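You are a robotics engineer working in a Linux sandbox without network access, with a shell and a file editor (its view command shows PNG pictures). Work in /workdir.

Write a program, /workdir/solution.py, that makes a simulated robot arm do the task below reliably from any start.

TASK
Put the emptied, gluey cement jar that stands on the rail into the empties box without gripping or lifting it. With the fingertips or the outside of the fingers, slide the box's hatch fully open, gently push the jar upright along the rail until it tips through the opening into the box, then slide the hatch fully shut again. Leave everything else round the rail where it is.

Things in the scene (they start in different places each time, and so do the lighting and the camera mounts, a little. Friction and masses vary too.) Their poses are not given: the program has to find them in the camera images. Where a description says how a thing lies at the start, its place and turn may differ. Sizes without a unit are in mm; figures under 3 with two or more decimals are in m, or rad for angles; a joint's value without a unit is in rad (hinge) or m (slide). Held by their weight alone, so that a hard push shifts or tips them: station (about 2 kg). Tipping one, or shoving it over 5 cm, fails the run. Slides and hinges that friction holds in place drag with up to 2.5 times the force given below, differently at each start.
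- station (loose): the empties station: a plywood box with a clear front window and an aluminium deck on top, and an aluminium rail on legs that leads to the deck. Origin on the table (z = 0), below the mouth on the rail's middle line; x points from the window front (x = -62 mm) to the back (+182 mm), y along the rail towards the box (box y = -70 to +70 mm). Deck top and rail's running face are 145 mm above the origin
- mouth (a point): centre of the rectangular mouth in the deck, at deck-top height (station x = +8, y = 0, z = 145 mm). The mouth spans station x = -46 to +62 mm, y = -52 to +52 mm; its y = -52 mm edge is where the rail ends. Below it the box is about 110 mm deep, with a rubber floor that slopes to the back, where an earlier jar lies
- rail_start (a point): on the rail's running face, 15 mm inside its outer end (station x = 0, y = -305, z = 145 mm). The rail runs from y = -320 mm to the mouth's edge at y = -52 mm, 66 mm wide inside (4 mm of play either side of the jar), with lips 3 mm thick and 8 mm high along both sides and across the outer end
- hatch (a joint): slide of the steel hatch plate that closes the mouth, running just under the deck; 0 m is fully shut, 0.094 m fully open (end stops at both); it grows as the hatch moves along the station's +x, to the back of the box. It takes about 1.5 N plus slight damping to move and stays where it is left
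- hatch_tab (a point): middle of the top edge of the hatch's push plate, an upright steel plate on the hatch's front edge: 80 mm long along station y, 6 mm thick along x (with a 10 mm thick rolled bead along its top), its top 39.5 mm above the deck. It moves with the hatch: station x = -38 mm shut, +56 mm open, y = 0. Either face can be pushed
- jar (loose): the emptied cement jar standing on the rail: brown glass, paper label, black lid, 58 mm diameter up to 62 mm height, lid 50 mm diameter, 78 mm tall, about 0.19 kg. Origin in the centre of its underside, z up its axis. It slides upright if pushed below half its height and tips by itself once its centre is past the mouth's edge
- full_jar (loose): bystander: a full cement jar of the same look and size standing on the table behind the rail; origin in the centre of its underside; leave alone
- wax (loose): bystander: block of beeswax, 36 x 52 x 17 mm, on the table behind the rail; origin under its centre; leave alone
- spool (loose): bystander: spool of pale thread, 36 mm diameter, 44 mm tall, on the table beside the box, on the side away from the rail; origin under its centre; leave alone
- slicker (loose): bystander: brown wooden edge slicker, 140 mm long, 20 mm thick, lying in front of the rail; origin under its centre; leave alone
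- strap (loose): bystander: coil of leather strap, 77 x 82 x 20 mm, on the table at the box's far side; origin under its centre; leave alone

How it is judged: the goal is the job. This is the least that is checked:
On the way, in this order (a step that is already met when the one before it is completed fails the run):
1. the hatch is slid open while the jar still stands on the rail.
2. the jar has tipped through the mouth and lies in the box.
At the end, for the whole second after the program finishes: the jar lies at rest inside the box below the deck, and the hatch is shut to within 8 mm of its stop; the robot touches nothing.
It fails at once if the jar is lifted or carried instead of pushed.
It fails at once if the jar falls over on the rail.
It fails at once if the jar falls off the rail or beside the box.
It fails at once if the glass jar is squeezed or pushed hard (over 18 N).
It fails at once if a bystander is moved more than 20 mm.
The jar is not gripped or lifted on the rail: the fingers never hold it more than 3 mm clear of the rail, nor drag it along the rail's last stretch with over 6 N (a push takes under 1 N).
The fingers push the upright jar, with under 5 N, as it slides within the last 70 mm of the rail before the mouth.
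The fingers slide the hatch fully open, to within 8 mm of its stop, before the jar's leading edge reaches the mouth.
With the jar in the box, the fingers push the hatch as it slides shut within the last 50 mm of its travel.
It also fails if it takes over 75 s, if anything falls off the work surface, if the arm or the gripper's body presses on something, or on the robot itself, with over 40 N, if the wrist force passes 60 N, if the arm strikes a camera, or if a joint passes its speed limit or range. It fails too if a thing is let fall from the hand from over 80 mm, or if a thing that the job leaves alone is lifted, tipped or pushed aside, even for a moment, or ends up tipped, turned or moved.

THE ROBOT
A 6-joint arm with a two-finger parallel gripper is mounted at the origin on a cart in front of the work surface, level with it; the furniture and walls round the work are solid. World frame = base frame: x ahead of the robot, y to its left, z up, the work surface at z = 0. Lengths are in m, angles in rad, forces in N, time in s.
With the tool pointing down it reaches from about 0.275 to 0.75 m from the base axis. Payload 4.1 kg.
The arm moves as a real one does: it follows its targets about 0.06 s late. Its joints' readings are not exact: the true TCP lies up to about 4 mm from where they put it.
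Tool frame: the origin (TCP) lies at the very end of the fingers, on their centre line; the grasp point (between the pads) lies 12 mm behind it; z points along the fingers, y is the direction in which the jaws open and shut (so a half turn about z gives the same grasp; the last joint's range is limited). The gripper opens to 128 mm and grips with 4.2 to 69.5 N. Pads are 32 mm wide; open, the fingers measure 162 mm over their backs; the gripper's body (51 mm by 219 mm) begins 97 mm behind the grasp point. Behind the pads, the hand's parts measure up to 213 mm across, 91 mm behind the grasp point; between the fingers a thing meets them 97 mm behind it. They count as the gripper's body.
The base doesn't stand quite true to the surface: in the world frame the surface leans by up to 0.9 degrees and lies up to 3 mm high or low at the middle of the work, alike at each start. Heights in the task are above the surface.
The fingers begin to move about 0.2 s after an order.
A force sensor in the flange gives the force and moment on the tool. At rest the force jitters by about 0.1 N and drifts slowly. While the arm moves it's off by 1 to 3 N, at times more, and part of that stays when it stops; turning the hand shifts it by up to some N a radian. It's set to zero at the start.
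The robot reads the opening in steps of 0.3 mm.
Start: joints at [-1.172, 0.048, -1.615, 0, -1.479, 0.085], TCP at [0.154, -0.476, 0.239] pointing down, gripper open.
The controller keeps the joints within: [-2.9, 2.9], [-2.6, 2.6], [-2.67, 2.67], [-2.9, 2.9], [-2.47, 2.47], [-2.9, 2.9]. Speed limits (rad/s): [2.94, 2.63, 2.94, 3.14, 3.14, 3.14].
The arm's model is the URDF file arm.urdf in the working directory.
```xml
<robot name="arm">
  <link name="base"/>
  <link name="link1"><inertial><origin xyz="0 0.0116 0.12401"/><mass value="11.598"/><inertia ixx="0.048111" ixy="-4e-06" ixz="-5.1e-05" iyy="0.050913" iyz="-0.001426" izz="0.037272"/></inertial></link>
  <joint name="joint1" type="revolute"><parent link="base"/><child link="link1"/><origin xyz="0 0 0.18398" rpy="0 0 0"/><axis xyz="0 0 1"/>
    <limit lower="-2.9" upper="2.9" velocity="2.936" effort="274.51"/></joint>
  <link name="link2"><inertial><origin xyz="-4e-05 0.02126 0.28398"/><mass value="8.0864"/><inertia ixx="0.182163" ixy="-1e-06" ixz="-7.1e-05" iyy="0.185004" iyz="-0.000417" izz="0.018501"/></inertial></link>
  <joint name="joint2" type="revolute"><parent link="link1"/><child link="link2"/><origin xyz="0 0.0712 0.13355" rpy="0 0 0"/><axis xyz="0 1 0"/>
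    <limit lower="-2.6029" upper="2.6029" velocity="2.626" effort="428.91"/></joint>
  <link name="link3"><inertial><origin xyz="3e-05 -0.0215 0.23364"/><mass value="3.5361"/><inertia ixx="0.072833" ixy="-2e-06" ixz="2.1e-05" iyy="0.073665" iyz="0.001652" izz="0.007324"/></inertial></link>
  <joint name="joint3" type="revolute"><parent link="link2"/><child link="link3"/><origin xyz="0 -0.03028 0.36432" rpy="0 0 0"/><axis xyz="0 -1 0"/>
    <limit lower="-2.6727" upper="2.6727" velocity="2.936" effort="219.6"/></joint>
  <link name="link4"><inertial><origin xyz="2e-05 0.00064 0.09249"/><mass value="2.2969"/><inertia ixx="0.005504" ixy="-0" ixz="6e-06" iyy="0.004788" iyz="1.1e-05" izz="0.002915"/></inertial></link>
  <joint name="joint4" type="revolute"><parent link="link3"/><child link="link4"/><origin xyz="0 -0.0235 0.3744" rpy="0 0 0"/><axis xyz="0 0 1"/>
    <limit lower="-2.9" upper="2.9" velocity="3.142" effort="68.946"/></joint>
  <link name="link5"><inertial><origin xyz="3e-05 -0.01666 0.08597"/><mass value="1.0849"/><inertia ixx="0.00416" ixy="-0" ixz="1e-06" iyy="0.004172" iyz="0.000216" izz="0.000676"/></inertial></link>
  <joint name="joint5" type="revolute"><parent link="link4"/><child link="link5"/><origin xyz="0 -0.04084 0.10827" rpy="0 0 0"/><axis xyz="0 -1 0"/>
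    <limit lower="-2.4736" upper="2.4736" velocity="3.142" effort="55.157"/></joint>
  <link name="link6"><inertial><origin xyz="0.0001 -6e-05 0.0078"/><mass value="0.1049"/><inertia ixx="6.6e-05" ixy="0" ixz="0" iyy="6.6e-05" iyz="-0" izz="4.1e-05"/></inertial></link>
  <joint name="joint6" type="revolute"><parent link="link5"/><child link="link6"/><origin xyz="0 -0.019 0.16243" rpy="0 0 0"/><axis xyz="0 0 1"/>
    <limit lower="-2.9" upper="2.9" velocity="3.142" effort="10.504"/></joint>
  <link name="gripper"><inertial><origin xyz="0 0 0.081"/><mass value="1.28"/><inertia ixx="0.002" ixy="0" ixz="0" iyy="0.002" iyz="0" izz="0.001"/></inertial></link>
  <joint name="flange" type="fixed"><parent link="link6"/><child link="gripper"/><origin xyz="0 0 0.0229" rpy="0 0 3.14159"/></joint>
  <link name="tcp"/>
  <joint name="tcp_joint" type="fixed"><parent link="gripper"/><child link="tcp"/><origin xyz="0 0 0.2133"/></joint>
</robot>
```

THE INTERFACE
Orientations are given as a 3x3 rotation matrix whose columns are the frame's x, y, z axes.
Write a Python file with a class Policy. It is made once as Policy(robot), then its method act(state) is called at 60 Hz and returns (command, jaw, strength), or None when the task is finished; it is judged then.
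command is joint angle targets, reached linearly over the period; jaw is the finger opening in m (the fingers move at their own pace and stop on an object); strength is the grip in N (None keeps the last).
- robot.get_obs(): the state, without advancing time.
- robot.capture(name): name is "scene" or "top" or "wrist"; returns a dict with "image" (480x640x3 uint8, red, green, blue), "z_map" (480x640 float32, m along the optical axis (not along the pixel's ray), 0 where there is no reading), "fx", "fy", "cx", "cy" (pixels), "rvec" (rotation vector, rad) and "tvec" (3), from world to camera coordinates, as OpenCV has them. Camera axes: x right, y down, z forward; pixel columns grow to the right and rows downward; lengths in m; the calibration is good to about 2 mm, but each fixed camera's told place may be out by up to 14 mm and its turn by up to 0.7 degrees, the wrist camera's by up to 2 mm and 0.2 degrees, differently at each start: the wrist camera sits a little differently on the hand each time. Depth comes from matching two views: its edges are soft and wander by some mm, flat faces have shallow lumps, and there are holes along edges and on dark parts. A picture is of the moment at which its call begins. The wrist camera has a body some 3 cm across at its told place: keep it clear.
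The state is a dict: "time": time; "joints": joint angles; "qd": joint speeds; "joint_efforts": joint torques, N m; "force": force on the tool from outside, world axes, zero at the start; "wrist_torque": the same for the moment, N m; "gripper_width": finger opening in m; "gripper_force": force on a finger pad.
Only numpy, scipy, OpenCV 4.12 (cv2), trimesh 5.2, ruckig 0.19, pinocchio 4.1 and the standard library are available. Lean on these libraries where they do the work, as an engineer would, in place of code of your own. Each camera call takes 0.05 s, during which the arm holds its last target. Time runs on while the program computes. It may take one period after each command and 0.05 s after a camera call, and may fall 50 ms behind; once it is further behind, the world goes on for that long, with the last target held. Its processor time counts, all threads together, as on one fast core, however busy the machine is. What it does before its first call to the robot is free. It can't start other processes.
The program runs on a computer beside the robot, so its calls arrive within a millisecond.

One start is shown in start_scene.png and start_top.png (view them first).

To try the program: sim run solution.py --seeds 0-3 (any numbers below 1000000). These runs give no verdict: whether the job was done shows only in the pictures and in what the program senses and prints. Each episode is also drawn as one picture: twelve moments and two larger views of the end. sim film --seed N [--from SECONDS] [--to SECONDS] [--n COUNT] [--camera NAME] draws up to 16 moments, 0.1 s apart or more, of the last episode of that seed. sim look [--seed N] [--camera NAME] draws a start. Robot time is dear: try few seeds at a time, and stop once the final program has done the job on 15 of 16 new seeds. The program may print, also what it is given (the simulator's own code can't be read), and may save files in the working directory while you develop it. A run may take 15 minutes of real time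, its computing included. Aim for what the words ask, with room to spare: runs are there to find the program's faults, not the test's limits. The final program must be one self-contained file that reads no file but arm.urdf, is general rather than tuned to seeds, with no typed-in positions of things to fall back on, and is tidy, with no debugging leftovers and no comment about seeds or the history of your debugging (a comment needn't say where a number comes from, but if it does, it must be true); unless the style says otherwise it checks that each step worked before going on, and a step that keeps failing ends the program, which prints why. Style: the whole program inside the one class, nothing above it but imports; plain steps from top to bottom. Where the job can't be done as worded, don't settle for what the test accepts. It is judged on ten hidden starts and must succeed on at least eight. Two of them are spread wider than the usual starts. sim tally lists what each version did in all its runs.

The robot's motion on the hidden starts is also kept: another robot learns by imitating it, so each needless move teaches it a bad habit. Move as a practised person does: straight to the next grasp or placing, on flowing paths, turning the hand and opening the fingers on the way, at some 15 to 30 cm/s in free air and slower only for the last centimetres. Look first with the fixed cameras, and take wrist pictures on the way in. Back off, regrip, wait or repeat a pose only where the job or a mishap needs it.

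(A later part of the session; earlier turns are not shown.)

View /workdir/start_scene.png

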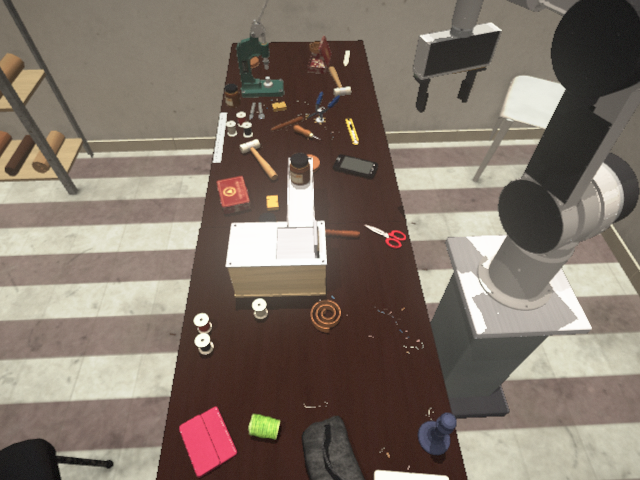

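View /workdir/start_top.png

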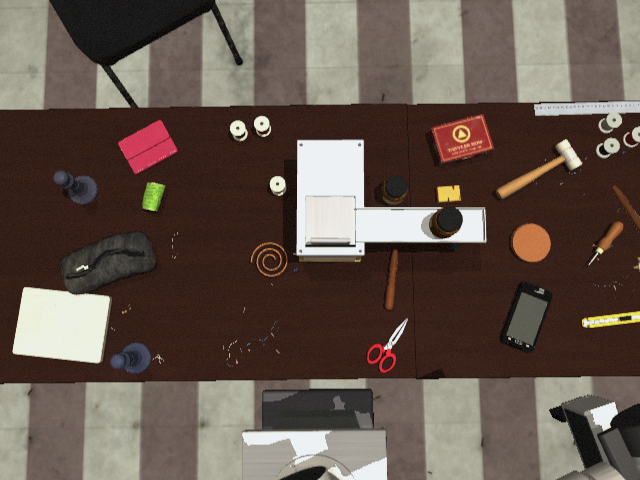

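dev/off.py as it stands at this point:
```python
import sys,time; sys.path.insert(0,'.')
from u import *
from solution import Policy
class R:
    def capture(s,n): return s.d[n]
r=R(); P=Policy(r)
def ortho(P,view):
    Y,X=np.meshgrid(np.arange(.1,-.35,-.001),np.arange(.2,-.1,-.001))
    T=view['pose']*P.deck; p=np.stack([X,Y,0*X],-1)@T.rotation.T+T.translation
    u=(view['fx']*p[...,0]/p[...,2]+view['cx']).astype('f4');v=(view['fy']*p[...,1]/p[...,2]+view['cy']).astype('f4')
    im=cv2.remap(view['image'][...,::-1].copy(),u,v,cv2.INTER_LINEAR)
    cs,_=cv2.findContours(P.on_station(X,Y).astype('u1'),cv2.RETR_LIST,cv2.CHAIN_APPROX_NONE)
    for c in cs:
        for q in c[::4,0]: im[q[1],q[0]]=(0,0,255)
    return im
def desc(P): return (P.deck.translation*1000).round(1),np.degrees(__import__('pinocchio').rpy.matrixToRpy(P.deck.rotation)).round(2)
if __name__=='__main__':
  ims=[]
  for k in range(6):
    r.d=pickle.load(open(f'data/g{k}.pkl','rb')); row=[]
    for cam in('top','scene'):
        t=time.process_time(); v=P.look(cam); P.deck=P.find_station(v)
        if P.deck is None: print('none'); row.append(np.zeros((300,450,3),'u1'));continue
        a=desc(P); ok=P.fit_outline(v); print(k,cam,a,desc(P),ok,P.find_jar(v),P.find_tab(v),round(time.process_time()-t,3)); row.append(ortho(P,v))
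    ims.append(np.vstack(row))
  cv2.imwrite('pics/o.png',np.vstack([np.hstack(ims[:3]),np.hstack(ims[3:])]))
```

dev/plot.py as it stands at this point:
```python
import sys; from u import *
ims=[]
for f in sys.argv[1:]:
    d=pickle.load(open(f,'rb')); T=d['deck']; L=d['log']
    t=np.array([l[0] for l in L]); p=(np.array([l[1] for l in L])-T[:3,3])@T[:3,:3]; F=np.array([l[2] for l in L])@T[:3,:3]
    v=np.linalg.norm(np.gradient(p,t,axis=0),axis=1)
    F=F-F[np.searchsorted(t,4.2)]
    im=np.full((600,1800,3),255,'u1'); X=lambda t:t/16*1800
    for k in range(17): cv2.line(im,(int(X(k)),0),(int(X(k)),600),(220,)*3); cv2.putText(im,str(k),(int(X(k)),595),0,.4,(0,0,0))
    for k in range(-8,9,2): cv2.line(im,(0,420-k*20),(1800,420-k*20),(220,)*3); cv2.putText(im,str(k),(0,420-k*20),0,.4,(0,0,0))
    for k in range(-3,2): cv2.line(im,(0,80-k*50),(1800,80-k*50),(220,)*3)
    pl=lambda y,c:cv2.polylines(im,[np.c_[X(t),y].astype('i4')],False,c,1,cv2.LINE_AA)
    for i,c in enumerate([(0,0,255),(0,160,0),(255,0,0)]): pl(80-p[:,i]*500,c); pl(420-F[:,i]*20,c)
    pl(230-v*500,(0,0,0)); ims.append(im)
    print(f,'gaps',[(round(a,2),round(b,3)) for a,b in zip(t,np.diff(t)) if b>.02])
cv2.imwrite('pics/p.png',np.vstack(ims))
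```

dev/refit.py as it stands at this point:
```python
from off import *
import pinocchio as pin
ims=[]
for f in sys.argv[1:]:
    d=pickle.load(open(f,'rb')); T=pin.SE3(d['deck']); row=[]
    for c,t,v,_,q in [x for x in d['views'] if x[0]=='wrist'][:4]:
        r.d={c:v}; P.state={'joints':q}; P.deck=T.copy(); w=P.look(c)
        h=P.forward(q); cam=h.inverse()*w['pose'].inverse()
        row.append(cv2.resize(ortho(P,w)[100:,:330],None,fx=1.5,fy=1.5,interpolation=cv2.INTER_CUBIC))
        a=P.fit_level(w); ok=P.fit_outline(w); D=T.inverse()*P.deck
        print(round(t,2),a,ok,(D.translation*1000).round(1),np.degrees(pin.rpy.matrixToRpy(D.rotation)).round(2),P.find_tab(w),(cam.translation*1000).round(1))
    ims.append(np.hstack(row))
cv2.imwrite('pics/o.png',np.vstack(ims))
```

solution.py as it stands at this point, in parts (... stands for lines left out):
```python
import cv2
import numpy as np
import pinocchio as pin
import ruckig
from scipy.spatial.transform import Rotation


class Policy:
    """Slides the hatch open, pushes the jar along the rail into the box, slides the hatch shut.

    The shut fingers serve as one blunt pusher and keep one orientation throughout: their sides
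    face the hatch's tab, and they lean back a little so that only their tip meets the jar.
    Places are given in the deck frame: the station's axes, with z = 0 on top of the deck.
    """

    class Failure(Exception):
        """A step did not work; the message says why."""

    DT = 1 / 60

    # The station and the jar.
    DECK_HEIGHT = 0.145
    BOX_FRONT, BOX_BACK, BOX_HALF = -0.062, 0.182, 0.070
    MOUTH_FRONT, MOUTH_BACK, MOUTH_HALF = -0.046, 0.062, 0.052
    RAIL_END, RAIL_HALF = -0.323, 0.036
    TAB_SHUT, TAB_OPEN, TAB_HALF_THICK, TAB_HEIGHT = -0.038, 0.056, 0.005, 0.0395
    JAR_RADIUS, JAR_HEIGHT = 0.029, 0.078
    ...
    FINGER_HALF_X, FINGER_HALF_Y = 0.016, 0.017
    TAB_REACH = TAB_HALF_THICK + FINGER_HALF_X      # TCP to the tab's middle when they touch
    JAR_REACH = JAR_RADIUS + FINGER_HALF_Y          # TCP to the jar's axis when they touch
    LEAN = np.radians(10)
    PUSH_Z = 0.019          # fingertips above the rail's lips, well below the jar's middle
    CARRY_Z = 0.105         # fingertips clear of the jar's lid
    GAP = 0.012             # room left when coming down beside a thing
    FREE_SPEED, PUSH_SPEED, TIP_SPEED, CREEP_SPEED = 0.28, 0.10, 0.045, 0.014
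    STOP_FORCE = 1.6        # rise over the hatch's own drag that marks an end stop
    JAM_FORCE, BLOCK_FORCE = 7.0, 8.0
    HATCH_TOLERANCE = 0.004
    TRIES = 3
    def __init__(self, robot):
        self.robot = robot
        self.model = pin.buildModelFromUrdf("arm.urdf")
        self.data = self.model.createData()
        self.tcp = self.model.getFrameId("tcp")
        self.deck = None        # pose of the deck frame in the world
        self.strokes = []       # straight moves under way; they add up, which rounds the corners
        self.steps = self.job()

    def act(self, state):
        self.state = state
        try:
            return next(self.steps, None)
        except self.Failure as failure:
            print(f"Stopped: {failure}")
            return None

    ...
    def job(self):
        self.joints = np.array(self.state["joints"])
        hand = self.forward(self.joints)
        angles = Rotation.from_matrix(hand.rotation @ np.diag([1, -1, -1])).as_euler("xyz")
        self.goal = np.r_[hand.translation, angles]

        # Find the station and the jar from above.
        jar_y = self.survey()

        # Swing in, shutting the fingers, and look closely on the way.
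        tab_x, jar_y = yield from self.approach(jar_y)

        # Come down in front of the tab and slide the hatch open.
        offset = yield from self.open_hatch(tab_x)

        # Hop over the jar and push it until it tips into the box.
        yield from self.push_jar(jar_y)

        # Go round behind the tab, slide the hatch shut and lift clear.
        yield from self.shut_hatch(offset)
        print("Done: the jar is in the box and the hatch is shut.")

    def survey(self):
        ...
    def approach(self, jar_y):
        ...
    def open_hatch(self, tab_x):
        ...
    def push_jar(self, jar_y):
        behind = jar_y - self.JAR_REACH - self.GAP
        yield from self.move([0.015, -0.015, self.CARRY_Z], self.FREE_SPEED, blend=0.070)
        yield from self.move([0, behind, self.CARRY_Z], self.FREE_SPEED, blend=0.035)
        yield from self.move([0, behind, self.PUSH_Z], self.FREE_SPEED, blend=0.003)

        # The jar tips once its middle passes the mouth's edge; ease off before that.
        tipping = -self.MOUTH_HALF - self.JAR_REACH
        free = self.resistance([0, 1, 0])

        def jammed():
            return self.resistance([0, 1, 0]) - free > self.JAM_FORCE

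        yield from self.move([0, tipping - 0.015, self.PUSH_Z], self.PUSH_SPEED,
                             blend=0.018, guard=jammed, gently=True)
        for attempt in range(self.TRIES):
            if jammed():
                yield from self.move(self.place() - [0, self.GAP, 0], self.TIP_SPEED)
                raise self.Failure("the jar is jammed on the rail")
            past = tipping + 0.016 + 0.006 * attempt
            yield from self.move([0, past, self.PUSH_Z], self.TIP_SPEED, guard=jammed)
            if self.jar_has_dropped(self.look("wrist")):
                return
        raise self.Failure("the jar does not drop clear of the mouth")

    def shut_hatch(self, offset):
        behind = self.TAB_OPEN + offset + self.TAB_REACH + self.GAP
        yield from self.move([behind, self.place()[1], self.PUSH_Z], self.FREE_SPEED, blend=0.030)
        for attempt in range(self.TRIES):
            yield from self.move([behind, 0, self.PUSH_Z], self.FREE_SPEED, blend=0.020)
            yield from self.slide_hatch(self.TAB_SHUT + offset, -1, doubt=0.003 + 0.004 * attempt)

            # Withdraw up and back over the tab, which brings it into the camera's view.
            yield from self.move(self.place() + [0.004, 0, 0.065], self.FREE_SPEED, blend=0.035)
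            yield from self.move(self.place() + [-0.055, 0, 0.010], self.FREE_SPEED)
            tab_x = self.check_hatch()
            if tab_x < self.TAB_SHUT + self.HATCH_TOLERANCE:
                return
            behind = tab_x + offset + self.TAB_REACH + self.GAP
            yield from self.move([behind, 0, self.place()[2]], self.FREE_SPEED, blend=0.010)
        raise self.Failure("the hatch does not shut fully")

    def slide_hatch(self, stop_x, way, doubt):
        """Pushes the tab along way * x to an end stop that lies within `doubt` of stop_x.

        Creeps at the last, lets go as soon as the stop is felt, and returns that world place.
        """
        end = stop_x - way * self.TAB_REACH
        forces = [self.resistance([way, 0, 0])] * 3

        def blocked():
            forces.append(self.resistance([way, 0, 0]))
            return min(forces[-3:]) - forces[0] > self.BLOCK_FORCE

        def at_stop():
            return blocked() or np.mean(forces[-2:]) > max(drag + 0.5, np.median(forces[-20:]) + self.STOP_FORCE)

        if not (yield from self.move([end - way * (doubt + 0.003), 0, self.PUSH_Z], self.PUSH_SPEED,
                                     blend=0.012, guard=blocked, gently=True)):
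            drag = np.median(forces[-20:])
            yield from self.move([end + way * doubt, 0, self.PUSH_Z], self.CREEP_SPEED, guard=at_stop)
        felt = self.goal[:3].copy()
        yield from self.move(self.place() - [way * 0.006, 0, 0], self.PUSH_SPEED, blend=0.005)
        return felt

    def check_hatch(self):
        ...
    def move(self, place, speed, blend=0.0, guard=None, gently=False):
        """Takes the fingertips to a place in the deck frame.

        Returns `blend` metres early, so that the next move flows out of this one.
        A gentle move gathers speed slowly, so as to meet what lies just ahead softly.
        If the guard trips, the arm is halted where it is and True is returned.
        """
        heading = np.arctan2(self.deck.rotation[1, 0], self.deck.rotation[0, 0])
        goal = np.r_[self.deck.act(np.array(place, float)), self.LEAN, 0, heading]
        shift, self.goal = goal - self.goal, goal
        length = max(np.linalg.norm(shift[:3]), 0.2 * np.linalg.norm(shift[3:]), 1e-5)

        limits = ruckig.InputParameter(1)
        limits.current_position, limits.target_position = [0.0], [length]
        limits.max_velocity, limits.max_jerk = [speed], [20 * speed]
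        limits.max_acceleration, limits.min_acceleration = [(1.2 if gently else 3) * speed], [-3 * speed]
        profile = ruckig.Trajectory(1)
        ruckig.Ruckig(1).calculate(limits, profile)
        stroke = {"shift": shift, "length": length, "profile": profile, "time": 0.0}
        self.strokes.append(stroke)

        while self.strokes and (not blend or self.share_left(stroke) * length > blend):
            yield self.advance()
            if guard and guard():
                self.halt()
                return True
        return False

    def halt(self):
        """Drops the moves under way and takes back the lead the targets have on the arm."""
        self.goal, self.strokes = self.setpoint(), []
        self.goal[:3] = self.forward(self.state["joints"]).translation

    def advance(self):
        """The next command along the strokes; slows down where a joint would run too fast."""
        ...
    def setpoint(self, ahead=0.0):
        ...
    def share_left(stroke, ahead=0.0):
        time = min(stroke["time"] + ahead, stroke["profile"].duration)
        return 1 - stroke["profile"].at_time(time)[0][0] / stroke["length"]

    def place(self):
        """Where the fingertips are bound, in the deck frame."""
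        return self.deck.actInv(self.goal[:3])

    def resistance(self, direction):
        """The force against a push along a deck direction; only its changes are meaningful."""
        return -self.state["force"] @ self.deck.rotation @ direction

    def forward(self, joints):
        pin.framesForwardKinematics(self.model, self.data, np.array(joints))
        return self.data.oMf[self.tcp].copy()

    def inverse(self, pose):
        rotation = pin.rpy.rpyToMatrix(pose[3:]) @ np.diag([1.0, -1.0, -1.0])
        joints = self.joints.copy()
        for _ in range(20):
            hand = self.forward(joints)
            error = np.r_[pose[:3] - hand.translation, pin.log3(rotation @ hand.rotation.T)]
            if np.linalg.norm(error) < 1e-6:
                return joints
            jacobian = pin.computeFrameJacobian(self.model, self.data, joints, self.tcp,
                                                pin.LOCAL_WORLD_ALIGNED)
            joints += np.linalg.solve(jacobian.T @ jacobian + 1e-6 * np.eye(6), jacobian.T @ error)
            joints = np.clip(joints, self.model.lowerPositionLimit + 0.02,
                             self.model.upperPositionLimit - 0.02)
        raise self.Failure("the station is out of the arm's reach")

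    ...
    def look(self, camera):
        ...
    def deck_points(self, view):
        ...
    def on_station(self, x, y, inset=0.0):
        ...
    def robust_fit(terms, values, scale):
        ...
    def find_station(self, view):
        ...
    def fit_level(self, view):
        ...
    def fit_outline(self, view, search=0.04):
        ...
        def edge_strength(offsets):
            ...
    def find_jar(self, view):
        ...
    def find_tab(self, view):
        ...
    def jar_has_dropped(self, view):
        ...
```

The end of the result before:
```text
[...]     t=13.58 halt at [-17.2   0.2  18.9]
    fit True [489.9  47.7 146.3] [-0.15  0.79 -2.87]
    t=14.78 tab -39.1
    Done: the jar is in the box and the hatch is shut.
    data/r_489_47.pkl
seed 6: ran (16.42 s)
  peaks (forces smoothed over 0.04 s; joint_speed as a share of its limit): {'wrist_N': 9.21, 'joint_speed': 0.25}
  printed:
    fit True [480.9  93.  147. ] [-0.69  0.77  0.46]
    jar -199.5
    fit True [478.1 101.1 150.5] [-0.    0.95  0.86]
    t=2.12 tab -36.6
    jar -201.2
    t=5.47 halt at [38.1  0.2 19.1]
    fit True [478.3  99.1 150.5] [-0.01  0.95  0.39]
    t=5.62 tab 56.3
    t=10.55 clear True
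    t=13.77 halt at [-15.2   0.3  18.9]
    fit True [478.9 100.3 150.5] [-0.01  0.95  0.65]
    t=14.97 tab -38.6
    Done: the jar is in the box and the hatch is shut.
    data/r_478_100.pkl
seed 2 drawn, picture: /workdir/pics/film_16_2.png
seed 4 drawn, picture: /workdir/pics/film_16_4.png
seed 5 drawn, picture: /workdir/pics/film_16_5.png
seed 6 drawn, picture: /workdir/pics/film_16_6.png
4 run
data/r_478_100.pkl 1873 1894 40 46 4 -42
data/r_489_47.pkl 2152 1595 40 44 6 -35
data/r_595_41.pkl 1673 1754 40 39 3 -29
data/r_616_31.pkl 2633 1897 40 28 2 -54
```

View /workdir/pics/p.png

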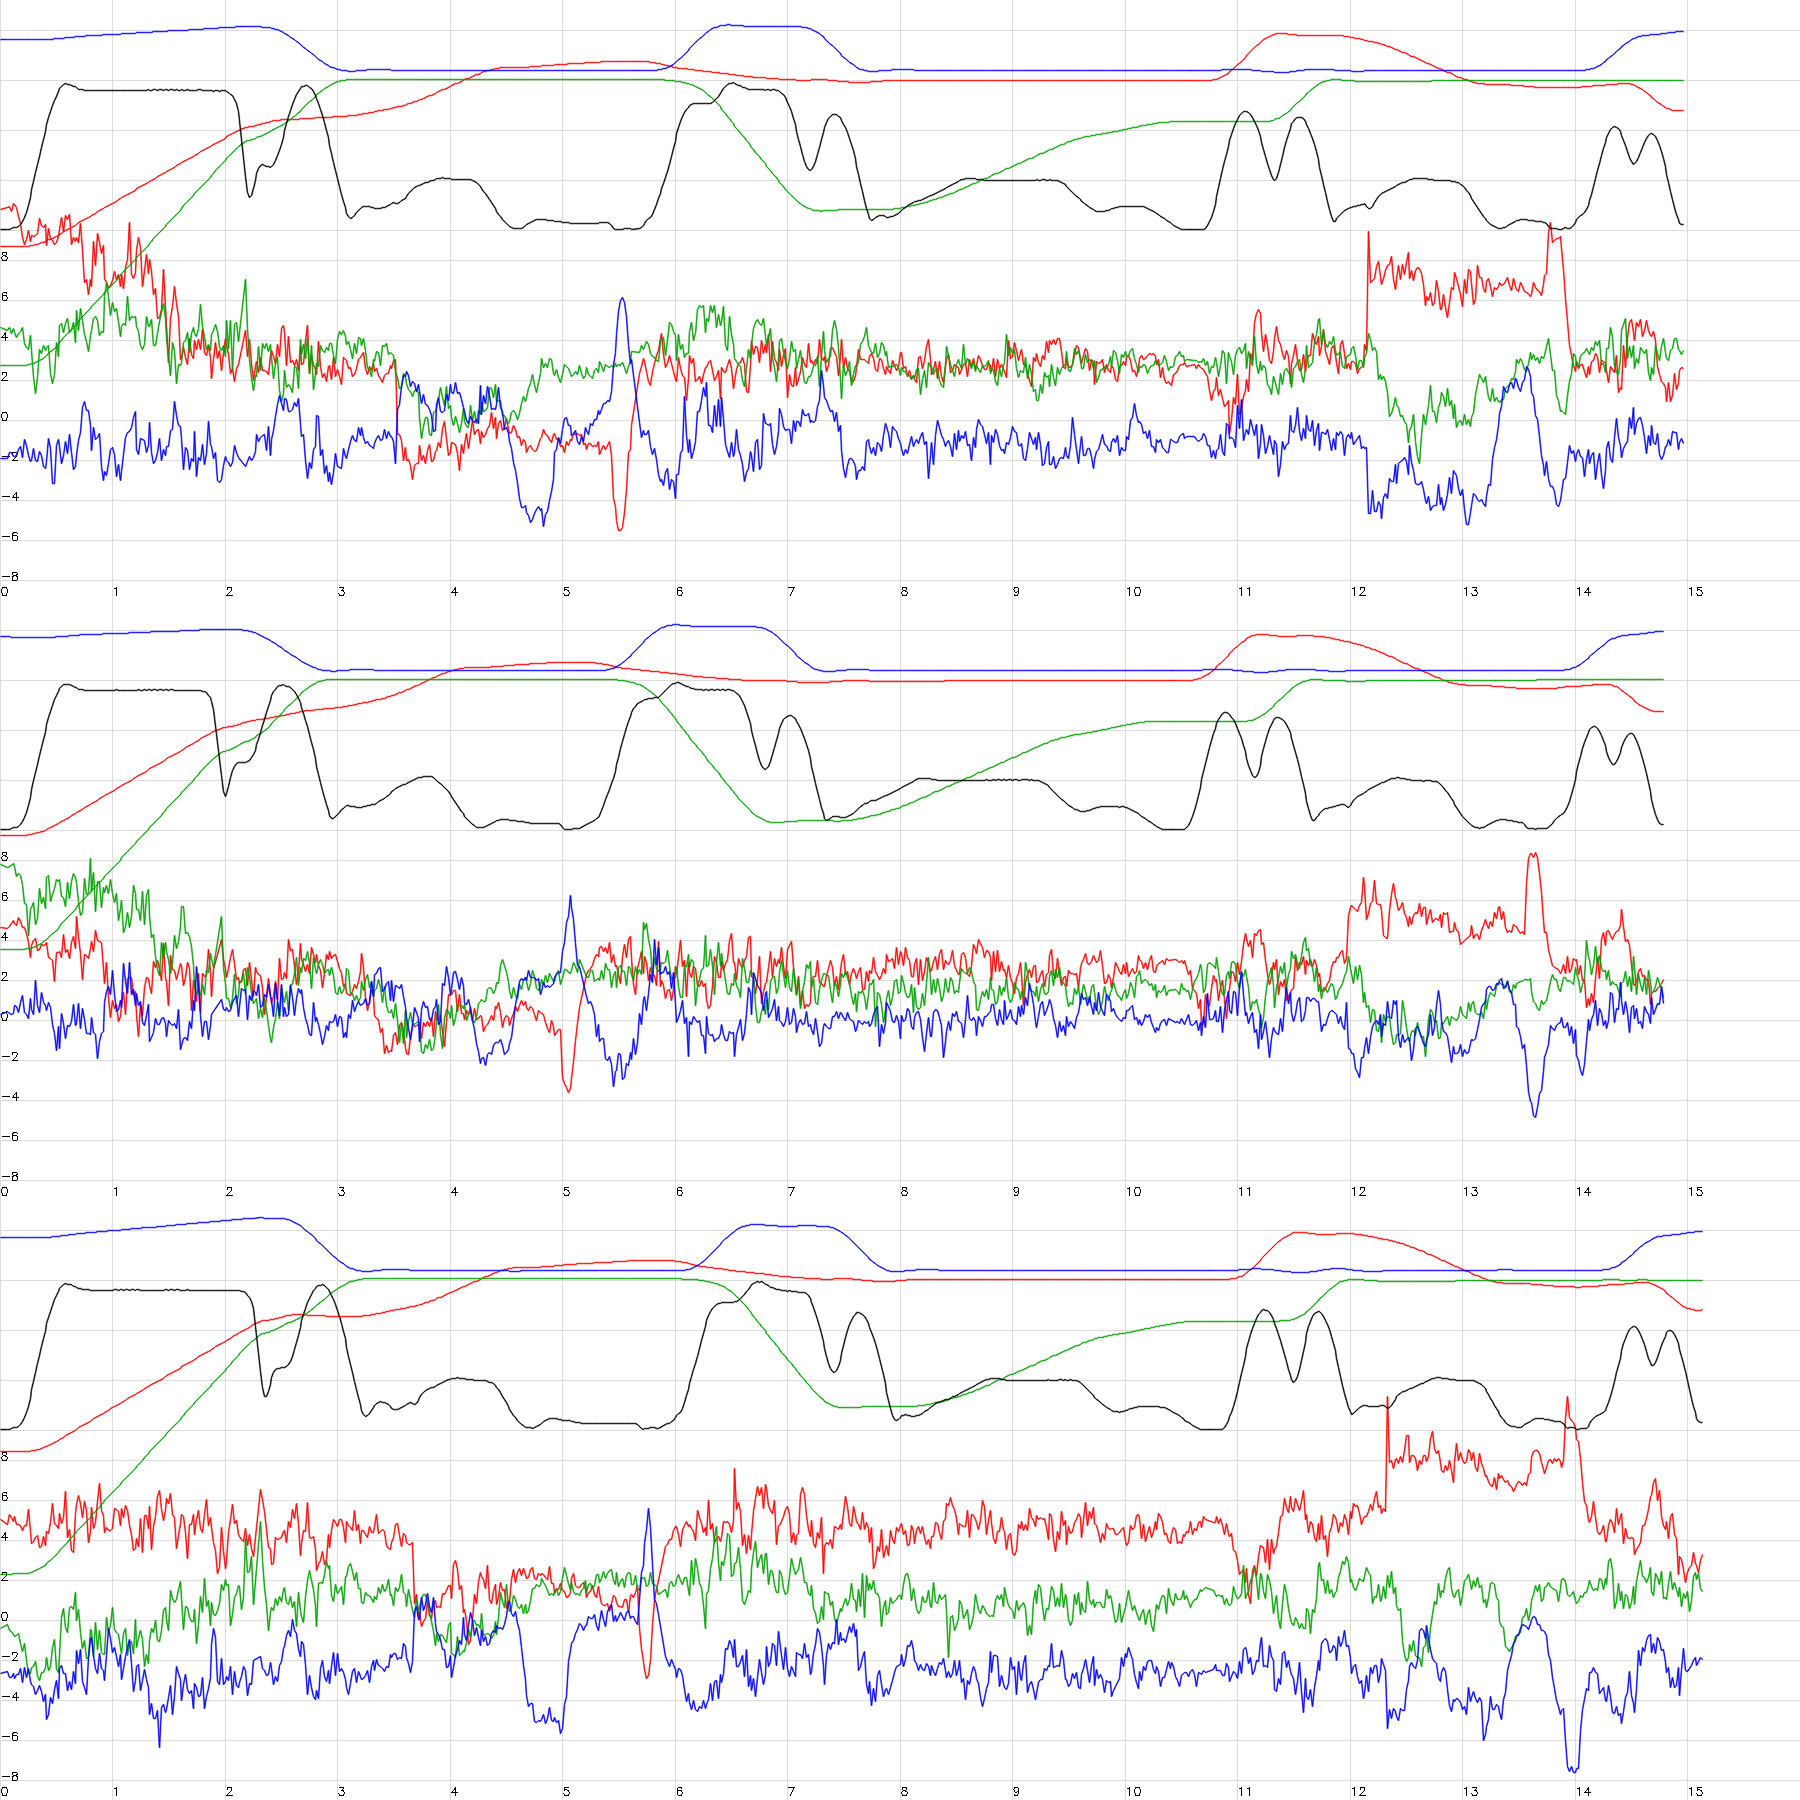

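```bash
cd /workdir; sim film --seed 6 --from 6.8 --to 11.3 --n 16 --camera wrist; cat > dev/reach.py <<'E'
from off import *
import pinocchio as pin, itertools
q0=np.array([-1.172,0.048,-1.615,0,-1.479,0.085])
for x,y,h,jy in itertools.product((.38,.68,.71),(-.15,.25),(-40,0,40),(-.285,)):
    P=Policy(r); D=pin.SE3(pin.rpy.rpyToMatrix(0.,0.,np.radians(h)),np.array([x,y,.147]))
    def sv(): P.deck=D; return jy
    P.survey=sv; P.look=lambda c:0; P.fit_level=P.fit_outline=lambda v,**k:True; P.jar_has_dropped=lambda v:True
    it=iter([-.03,.056,-.038]); P.find_tab=lambda v:next(it); P.find_jar=lambda v:jy
    q=q0;n=0;Q=[];print(x,y,h,end=' ')
    while (o:=P.act(dict(joints=q,force=np.zeros(3)))) is not None: q=o[0];Q.append(q)
    Q=np.array(Q);print('   ',round(len(Q)/60,1),(abs(np.diff(Q,axis=0))*60/P.model.velocityLimit).max().round(2),Q[:,2].min().round(2),Q[:,2].max().round(2))
E
python3 dev/reach.py
```

```text
picture: /workdir/pics/part_0_6.png
0.38 -0.15 -40 Done: the jar is in the box and the hatch is shut.
    15.9 0.27 -2.16 -1.62
0.38 -0.15 0 Done: the jar is in the box and the hatch is shut.
    15.9 0.35 -2.02 -0.98
0.38 -0.15 40 Stopped: the station is out of the arm's reach
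    7.4 0.68 -1.88 -0.12
0.38 0.25 -40 Done: the jar is in the box and the hatch is shut.
    17.3 0.59 -2.53 -1.62
0.38 0.25 0 Done: the jar is in the box and the hatch is shut.
    17.0 0.31 -2.11 -1.62
0.38 0.25 40 Done: the jar is in the box and the hatch is shut.
    17.1 0.24 -1.97 -1.11
0.68 -0.15 -40 Done: the jar is in the box and the hatch is shut.
    16.5 0.34 -1.66 -0.71
0.68 -0.15 0 Stopped: the station is out of the arm's reach
    7.0 0.64 -1.61 -0.1
0.68 -0.15 40 Stopped: the station is out of the arm's reach
    2.1 0.7 -1.61 -0.17
0.68 0.25 -40 Done: the jar is in the box and the hatch is shut.
    17.6 0.28 -1.98 -0.92
0.68 0.25 0 Done: the jar is in the box and the hatch is shut.
    17.5 0.44 -1.81 -0.38
0.68 0.25 40 Stopped: the station is out of the arm's reach
    7.7 0.68 -1.72 -0.09
0.71 -0.15 -40 Done: the jar is in the box and the hatch is shut.
    16.6 0.38 -1.65 -0.5
0.71 -0.15 0 Stopped: the station is out of the arm's reach
    6.8 0.64 -1.61 -0.1
0.71 -0.15 40 Stopped: the station is out of the arm's reach
    2.1 0.68 -1.61 -0.17
0.71 0.25 -40 Done: the jar is in the box and the hatch is shut.
    17.6 0.3 -1.95 -0.76
0.71 0.25 0 Stopped: the station is out of the arm's reach
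    13.6 0.7 -1.79 -0.05
0.71 0.25 40 Stopped: the station is out of the arm's reach
    3.1 0.67 -1.71 -0.15
```

View /workdir/pics/part_0_6.png

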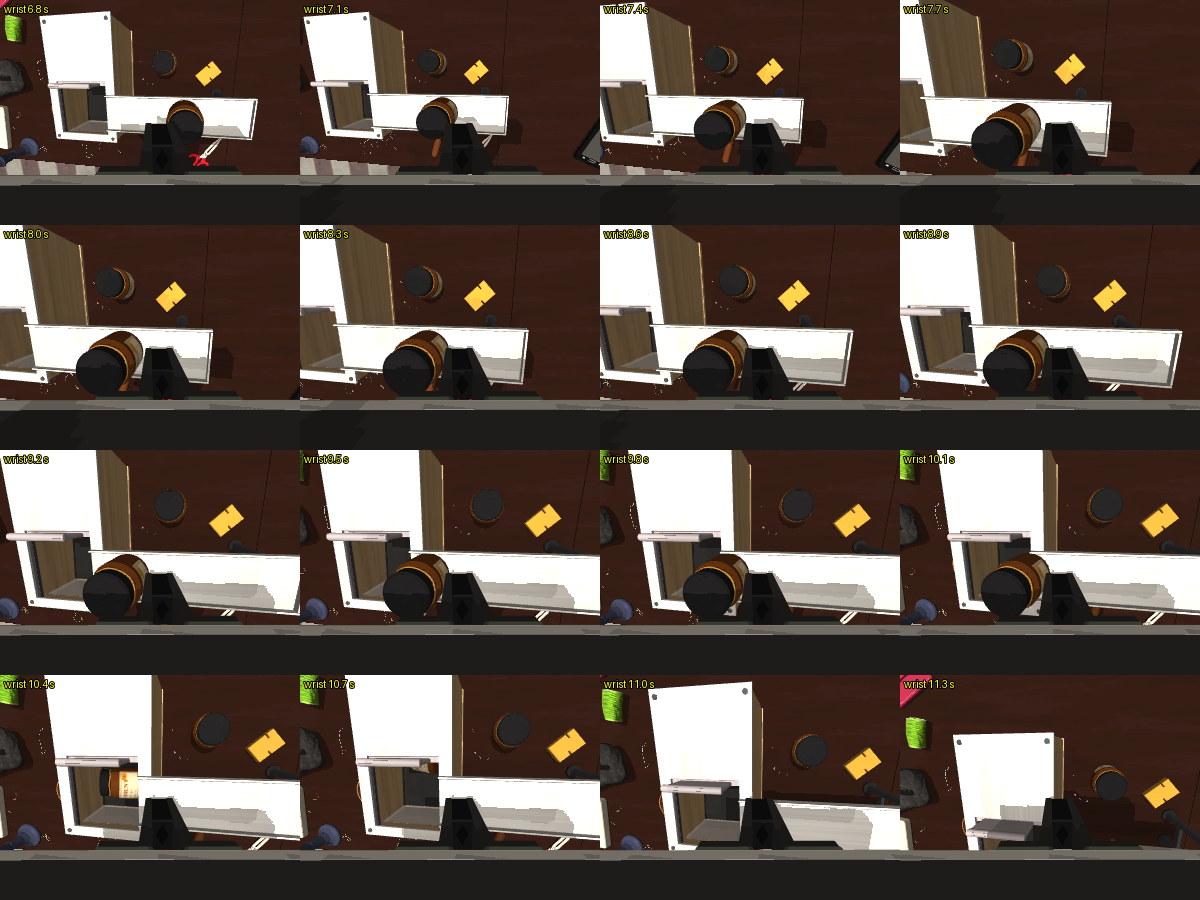

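```bash
cd /workdir; for s in $(seq 100 123); do sim look --seed $s --camera top; done > /tmp/l.txt; head -3 /tmp/l.txt; python3 - <<'E'
import re,cv2,numpy as np
fs=re.findall(r'/workdir/\S+png',open('/tmp/l.txt').read())
ims=[cv2.imread(f) for f in fs]; print(ims[0].shape)
ims=[cv2.resize(i,(640,480))[70:400,170:570] for i in ims]
cv2.imwrite('pics/o.png',cv2.resize(np.vstack([np.hstack(ims[i:i+6]) for i in range(0,24,6)]),None,fx=.8,fy=.8,interpolation=cv2.INTER_AREA))
E
```

View /workdir/pics/o.png

```text
picture: /workdir/pics/look_1.png
picture: /workdir/pics/look_2.png
picture: /workdir/pics/look_3.png
(480, 640, 3)
```

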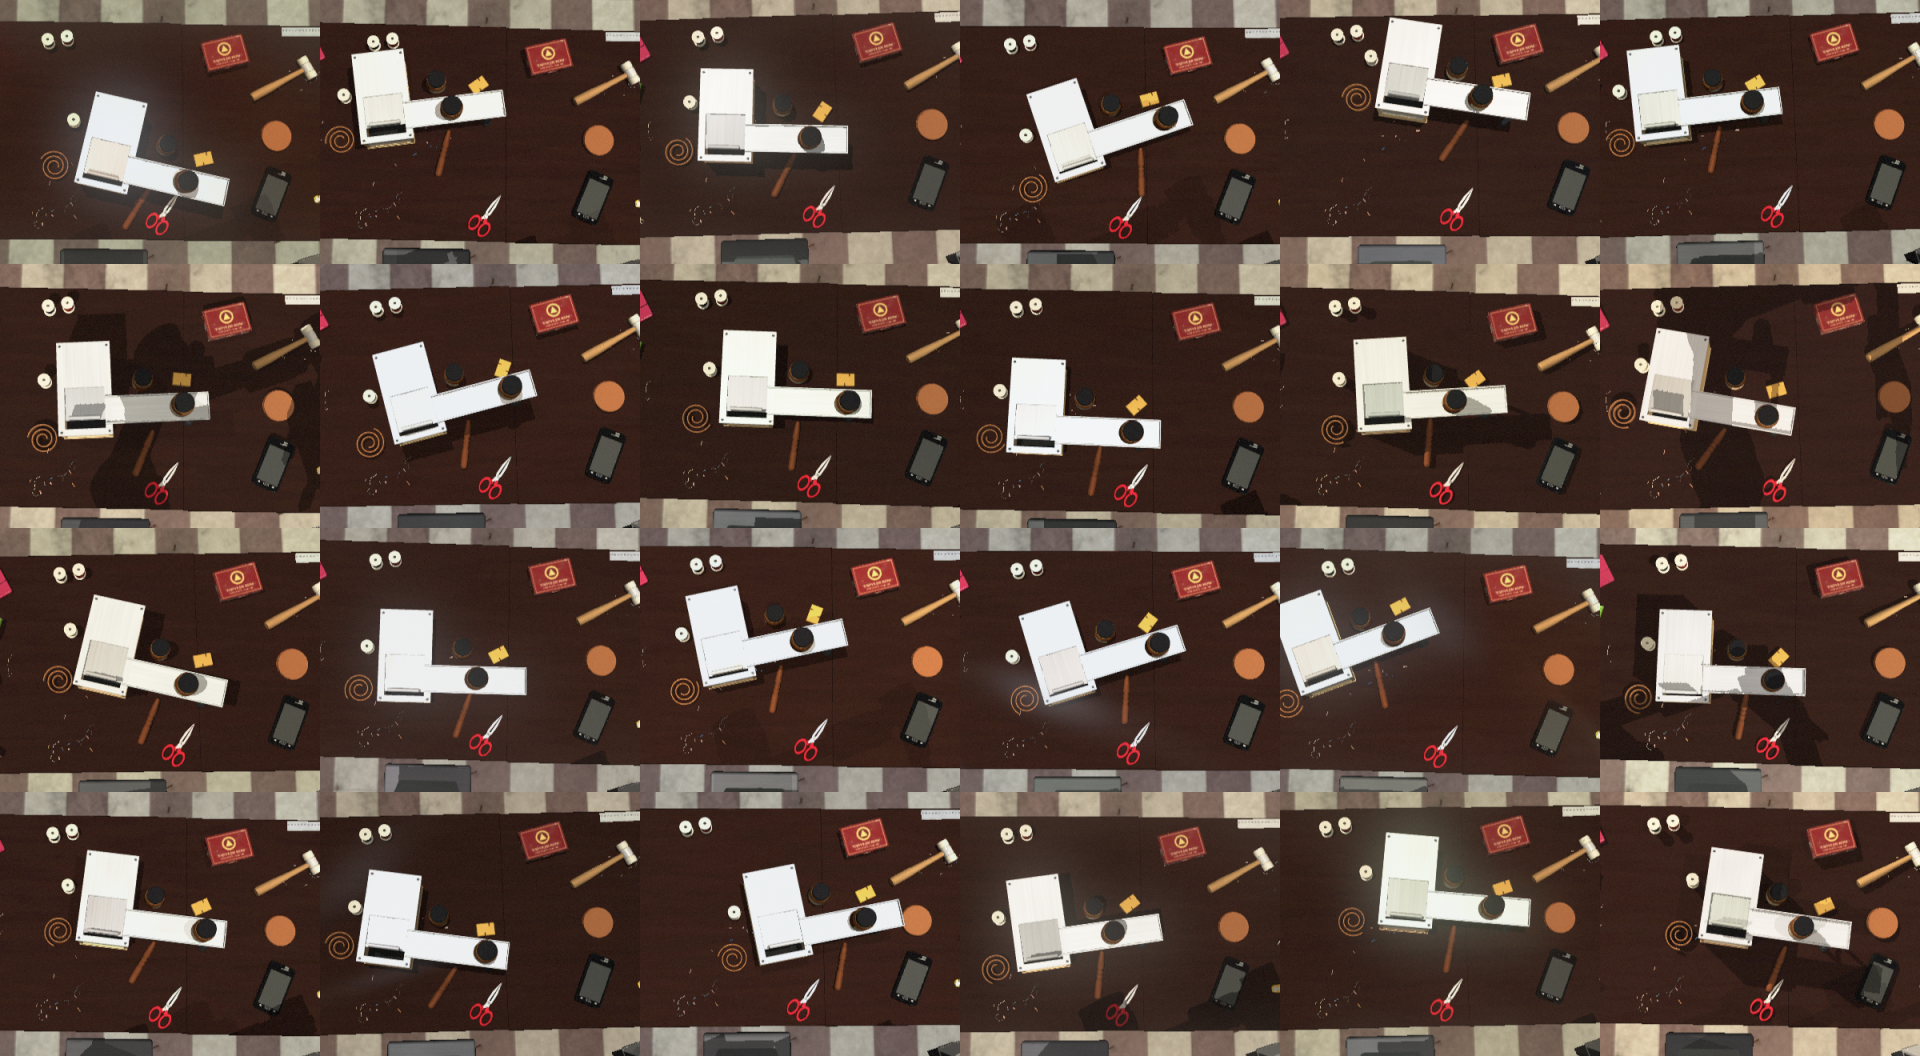

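```bash
cd /workdir; python3 - <<'E'
s=open('solution.py').read()
def rep(a,b):
    global s
    assert s.count(a)==1,a
    s=s.replace(a,b)
rep("import cv2\n","from collections import deque\n\nimport cv2\n")
rep("from scipy.spatial.transform import Rotation\n","")
rep('''Rotation.from_matrix(hand.rotation @ np.diag([1, -1, -1])).as_euler("xyz")''',"pin.rpy.matrixToRpy(hand.rotation @ self.POINT_DOWN)")
rep("pin.rpy.rpyToMatrix(pose[3:]) @ np.diag([1.0, -1.0, -1.0])","pin.rpy.rpyToMatrix(pose[3:]) @ self.POINT_DOWN")
rep('''    DT = 1 / 60
''','''    # The arm.
    DT = 1 / 60
    POINT_DOWN = np.diag([1.0, -1.0, -1.0])
    SHOULDER = np.array([0.0, 0.0, 0.318])
    HAND_LENGTH = 0.399     # wrist to fingertips
    EASY_STRETCH = 0.80     # shoulder to wrist, with the elbow still well bent
''')
rep('''        self.steps = self.job()
''','''        self.forces = deque(maxlen=20)
        self.steps = self.job()
''')
rep('''        self.state = state
''','''        self.state = state
        self.forces.append(np.array(state["force"]))
''')
a=s.index("        free = self.resistance([0, 1, 0])"); b=s.index("    def shut_hatch")
s=s[:a]+'''        jammed = self.force_guard([0, 1, 0], self.JAM_FORCE)
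        yield from self.move([0, tipping - 0.015, self.PUSH_Z], self.PUSH_SPEED,
                             blend=0.018, guard=jammed, gently=True)
        for attempt in range(self.TRIES):
            if jammed():
                yield from self.move(self.place() - [0, self.GAP, 0], self.TIP_SPEED)
            past = tipping + 0.016 + 0.006 * attempt
            stuck = yield from self.move([0, past, self.PUSH_Z], self.TIP_SPEED, guard=jammed)
            if not stuck and self.jar_has_dropped(self.look("wrist")):
                return
        raise self.Failure("the jar does not go through the mouth")

'''+s[b:]
a=s.index("        forces = [self.resistance([way"); b=s.index("        felt = self.goal[:3].copy()")
s=s[:a]+'''        blocked = self.force_guard([way, 0, 0], self.BLOCK_FORCE)
        stuck = yield from self.move([end - way * (doubt + 0.003), 0, self.PUSH_Z], self.PUSH_SPEED,
                                     blend=0.012, guard=blocked, gently=True)
        drag = np.median(self.resistance([way, 0, 0]))

        def at_stop():
            force = self.resistance([way, 0, 0])
            return blocked() or force[-2:].mean() > max(drag + 0.5, np.median(force) + self.STOP_FORCE)

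        if not stuck:
            yield from self.move([end + way * doubt, 0, self.PUSH_Z], self.CREEP_SPEED, guard=at_stop)
'''+s[b:]
a=s.index("    def resistance(self"); b=s.index("    def forward(self")
s=s[:a]+'''    def resistance(self, direction):
        """The latest forces against a push along a deck direction; only their changes count."""
        return -np.array(self.forces) @ self.deck.rotation @ direction

    def force_guard(self, direction, limit):
        """A test for whether a push is being resisted by `limit` more than at present."""
        free = np.median(self.resistance(direction))
        return lambda: self.resistance(direction)[-3:].min() - free > limit

'''+s[b:]
rep('''        heading = np.arctan2(self.deck.rotation[1, 0], self.deck.rotation[0, 0])
        goal = np.r_[self.deck.act(np.array(place, float)), self.LEAN, 0, heading]
''','''        goal = self.hand_pose(place)
''')
rep('''    def halt(self):
''','''    def hand_pose(self, place):
        """World position and roll, pitch, yaw; near full stretch the fingers point a little outwards."""
        position = self.deck.act(np.array(place, float))
        heading = np.arctan2(self.deck.rotation[1, 0], self.deck.rotation[0, 0])
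        wrist = position + self.HAND_LENGTH * pin.rpy.rpyToMatrix(self.LEAN, 0.0, heading)[:, 2]
        excess = np.linalg.norm(wrist - self.SHOULDER) - self.EASY_STRETCH
        return np.r_[position, self.LEAN, -np.clip(4 * excess, 0, 0.3), heading]

    def halt(self):
''')
open('solution.py','w').write(s)
E
sed -i 's/(-40,0,40),(-.285,)/(-30,0,25),(-.275,)/; s/(-.15,.25)/(-.08,.22)/; s/(.38,.68,.71)/(.38,.6,.7)/' dev/reach.py; python3 dev/reach.py | paste - -
rm data/r_*; cat solution.py dev/tail.py > dev/logged.py; echo "    EASY_STRETCH=0.735" >> dev/logged.py; sim run dev/logged.py --seeds 0;  python3 dev/plot.py data/r_*
```

View /workdir/pics/p.png

```text
0.38 -0.08 -30 Done: the jar is in the box and the hatch is shut.	    15.9 0.29 -2.2 -1.62
0.38 -0.08 0 Done: the jar is in the box and the hatch is shut.	    15.8 0.31 -2.11 -1.24
0.38 -0.08 25 Done: the jar is in the box and the hatch is shut.	    16.1 0.34 -2.02 -0.84
0.38 0.22 -30 Done: the jar is in the box and the hatch is shut.	    16.9 0.48 -2.39 -1.62
0.38 0.22 0 Done: the jar is in the box and the hatch is shut.	    16.8 0.3 -2.12 -1.62
0.38 0.22 25 Done: the jar is in the box and the hatch is shut.	    16.8 0.25 -2.05 -1.39
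0.6 -0.08 -30 Done: the jar is in the box and the hatch is shut.	    16.3 0.27 -1.74 -1.13
0.6 -0.08 0 Done: the jar is in the box and the hatch is shut.	    16.4 0.33 -1.64 -0.67
0.6 -0.08 25 Stopped: the station is out of the arm's reach	    7.5 0.65 -1.62 -0.1
0.6 0.22 -30 Done: the jar is in the box and the hatch is shut.	    17.2 0.26 -2.0 -1.2
0.6 0.22 0 Done: the jar is in the box and the hatch is shut.	    17.1 0.3 -1.86 -0.96
0.6 0.22 25 Done: the jar is in the box and the hatch is shut.	    17.2 0.38 -1.77 -0.69
0.7 -0.08 -30 Done: the jar is in the box and the hatch is shut.	    16.6 0.37 -1.67 -0.7
0.7 -0.08 0 Done: the jar is in the box and the hatch is shut.	    16.7 0.3 -1.62 -0.53
0.7 -0.08 25 Stopped: the station is out of the arm's reach	    7.3 0.65 -1.64 -0.1
0.7 0.22 -30 Done: the jar is in the box and the hatch is shut.	    17.4 0.26 -1.9 -0.72
0.7 0.22 0 Done: the jar is in the box and the hatch is shut.	    17.3 0.23 -1.78 -0.7
0.7 0.22 25 Done: the jar is in the box and the hatch is shut.	    17.5 0.38 -1.72 -0.17
seed 0: ran (16.12 s)
  peaks (forces smoothed over 0.04 s; joint_speed as a share of its limit): {'wrist_N': 9.83, 'joint_speed': 0.21}
  printed:
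    fit True [658.5 -43.5 152. ] [ -0.54   0.78 -14.06]
    jar -177.4
    fit True [648.1 -38.2 148.6] [ -0.14   0.79 -12.89]
    t=2.20 tab -25.8
    jar -176.2
    t=5.47 halt at [39. -0. 19.]
    fit True [648.1 -41.  148.6] [ -0.14   0.79 -12.64]
    t=5.62 tab 55.9
    t=10.22 clear True
    t=13.47 halt at [-14.8   0.2  19.1]
    fit True [648.7 -39.  148.6] [ -0.15   0.79 -13.11]
    t=14.67 tab -39.3
    Done: the jar is in the box and the hatch is shut.
    data/r_648_-38.pkl
seed 0 drawn, picture: /workdir/pics/film_17_0.png
1 run
data/r_648_-38.pkl gaps [(np.float64(0.0), np.float64(0.067)), (np.float64(2.2), np.float64(0.067)), (np.float64(5.62), np.float64(0.067)), (np.float64(10.22), np.float64(0.067))]
```

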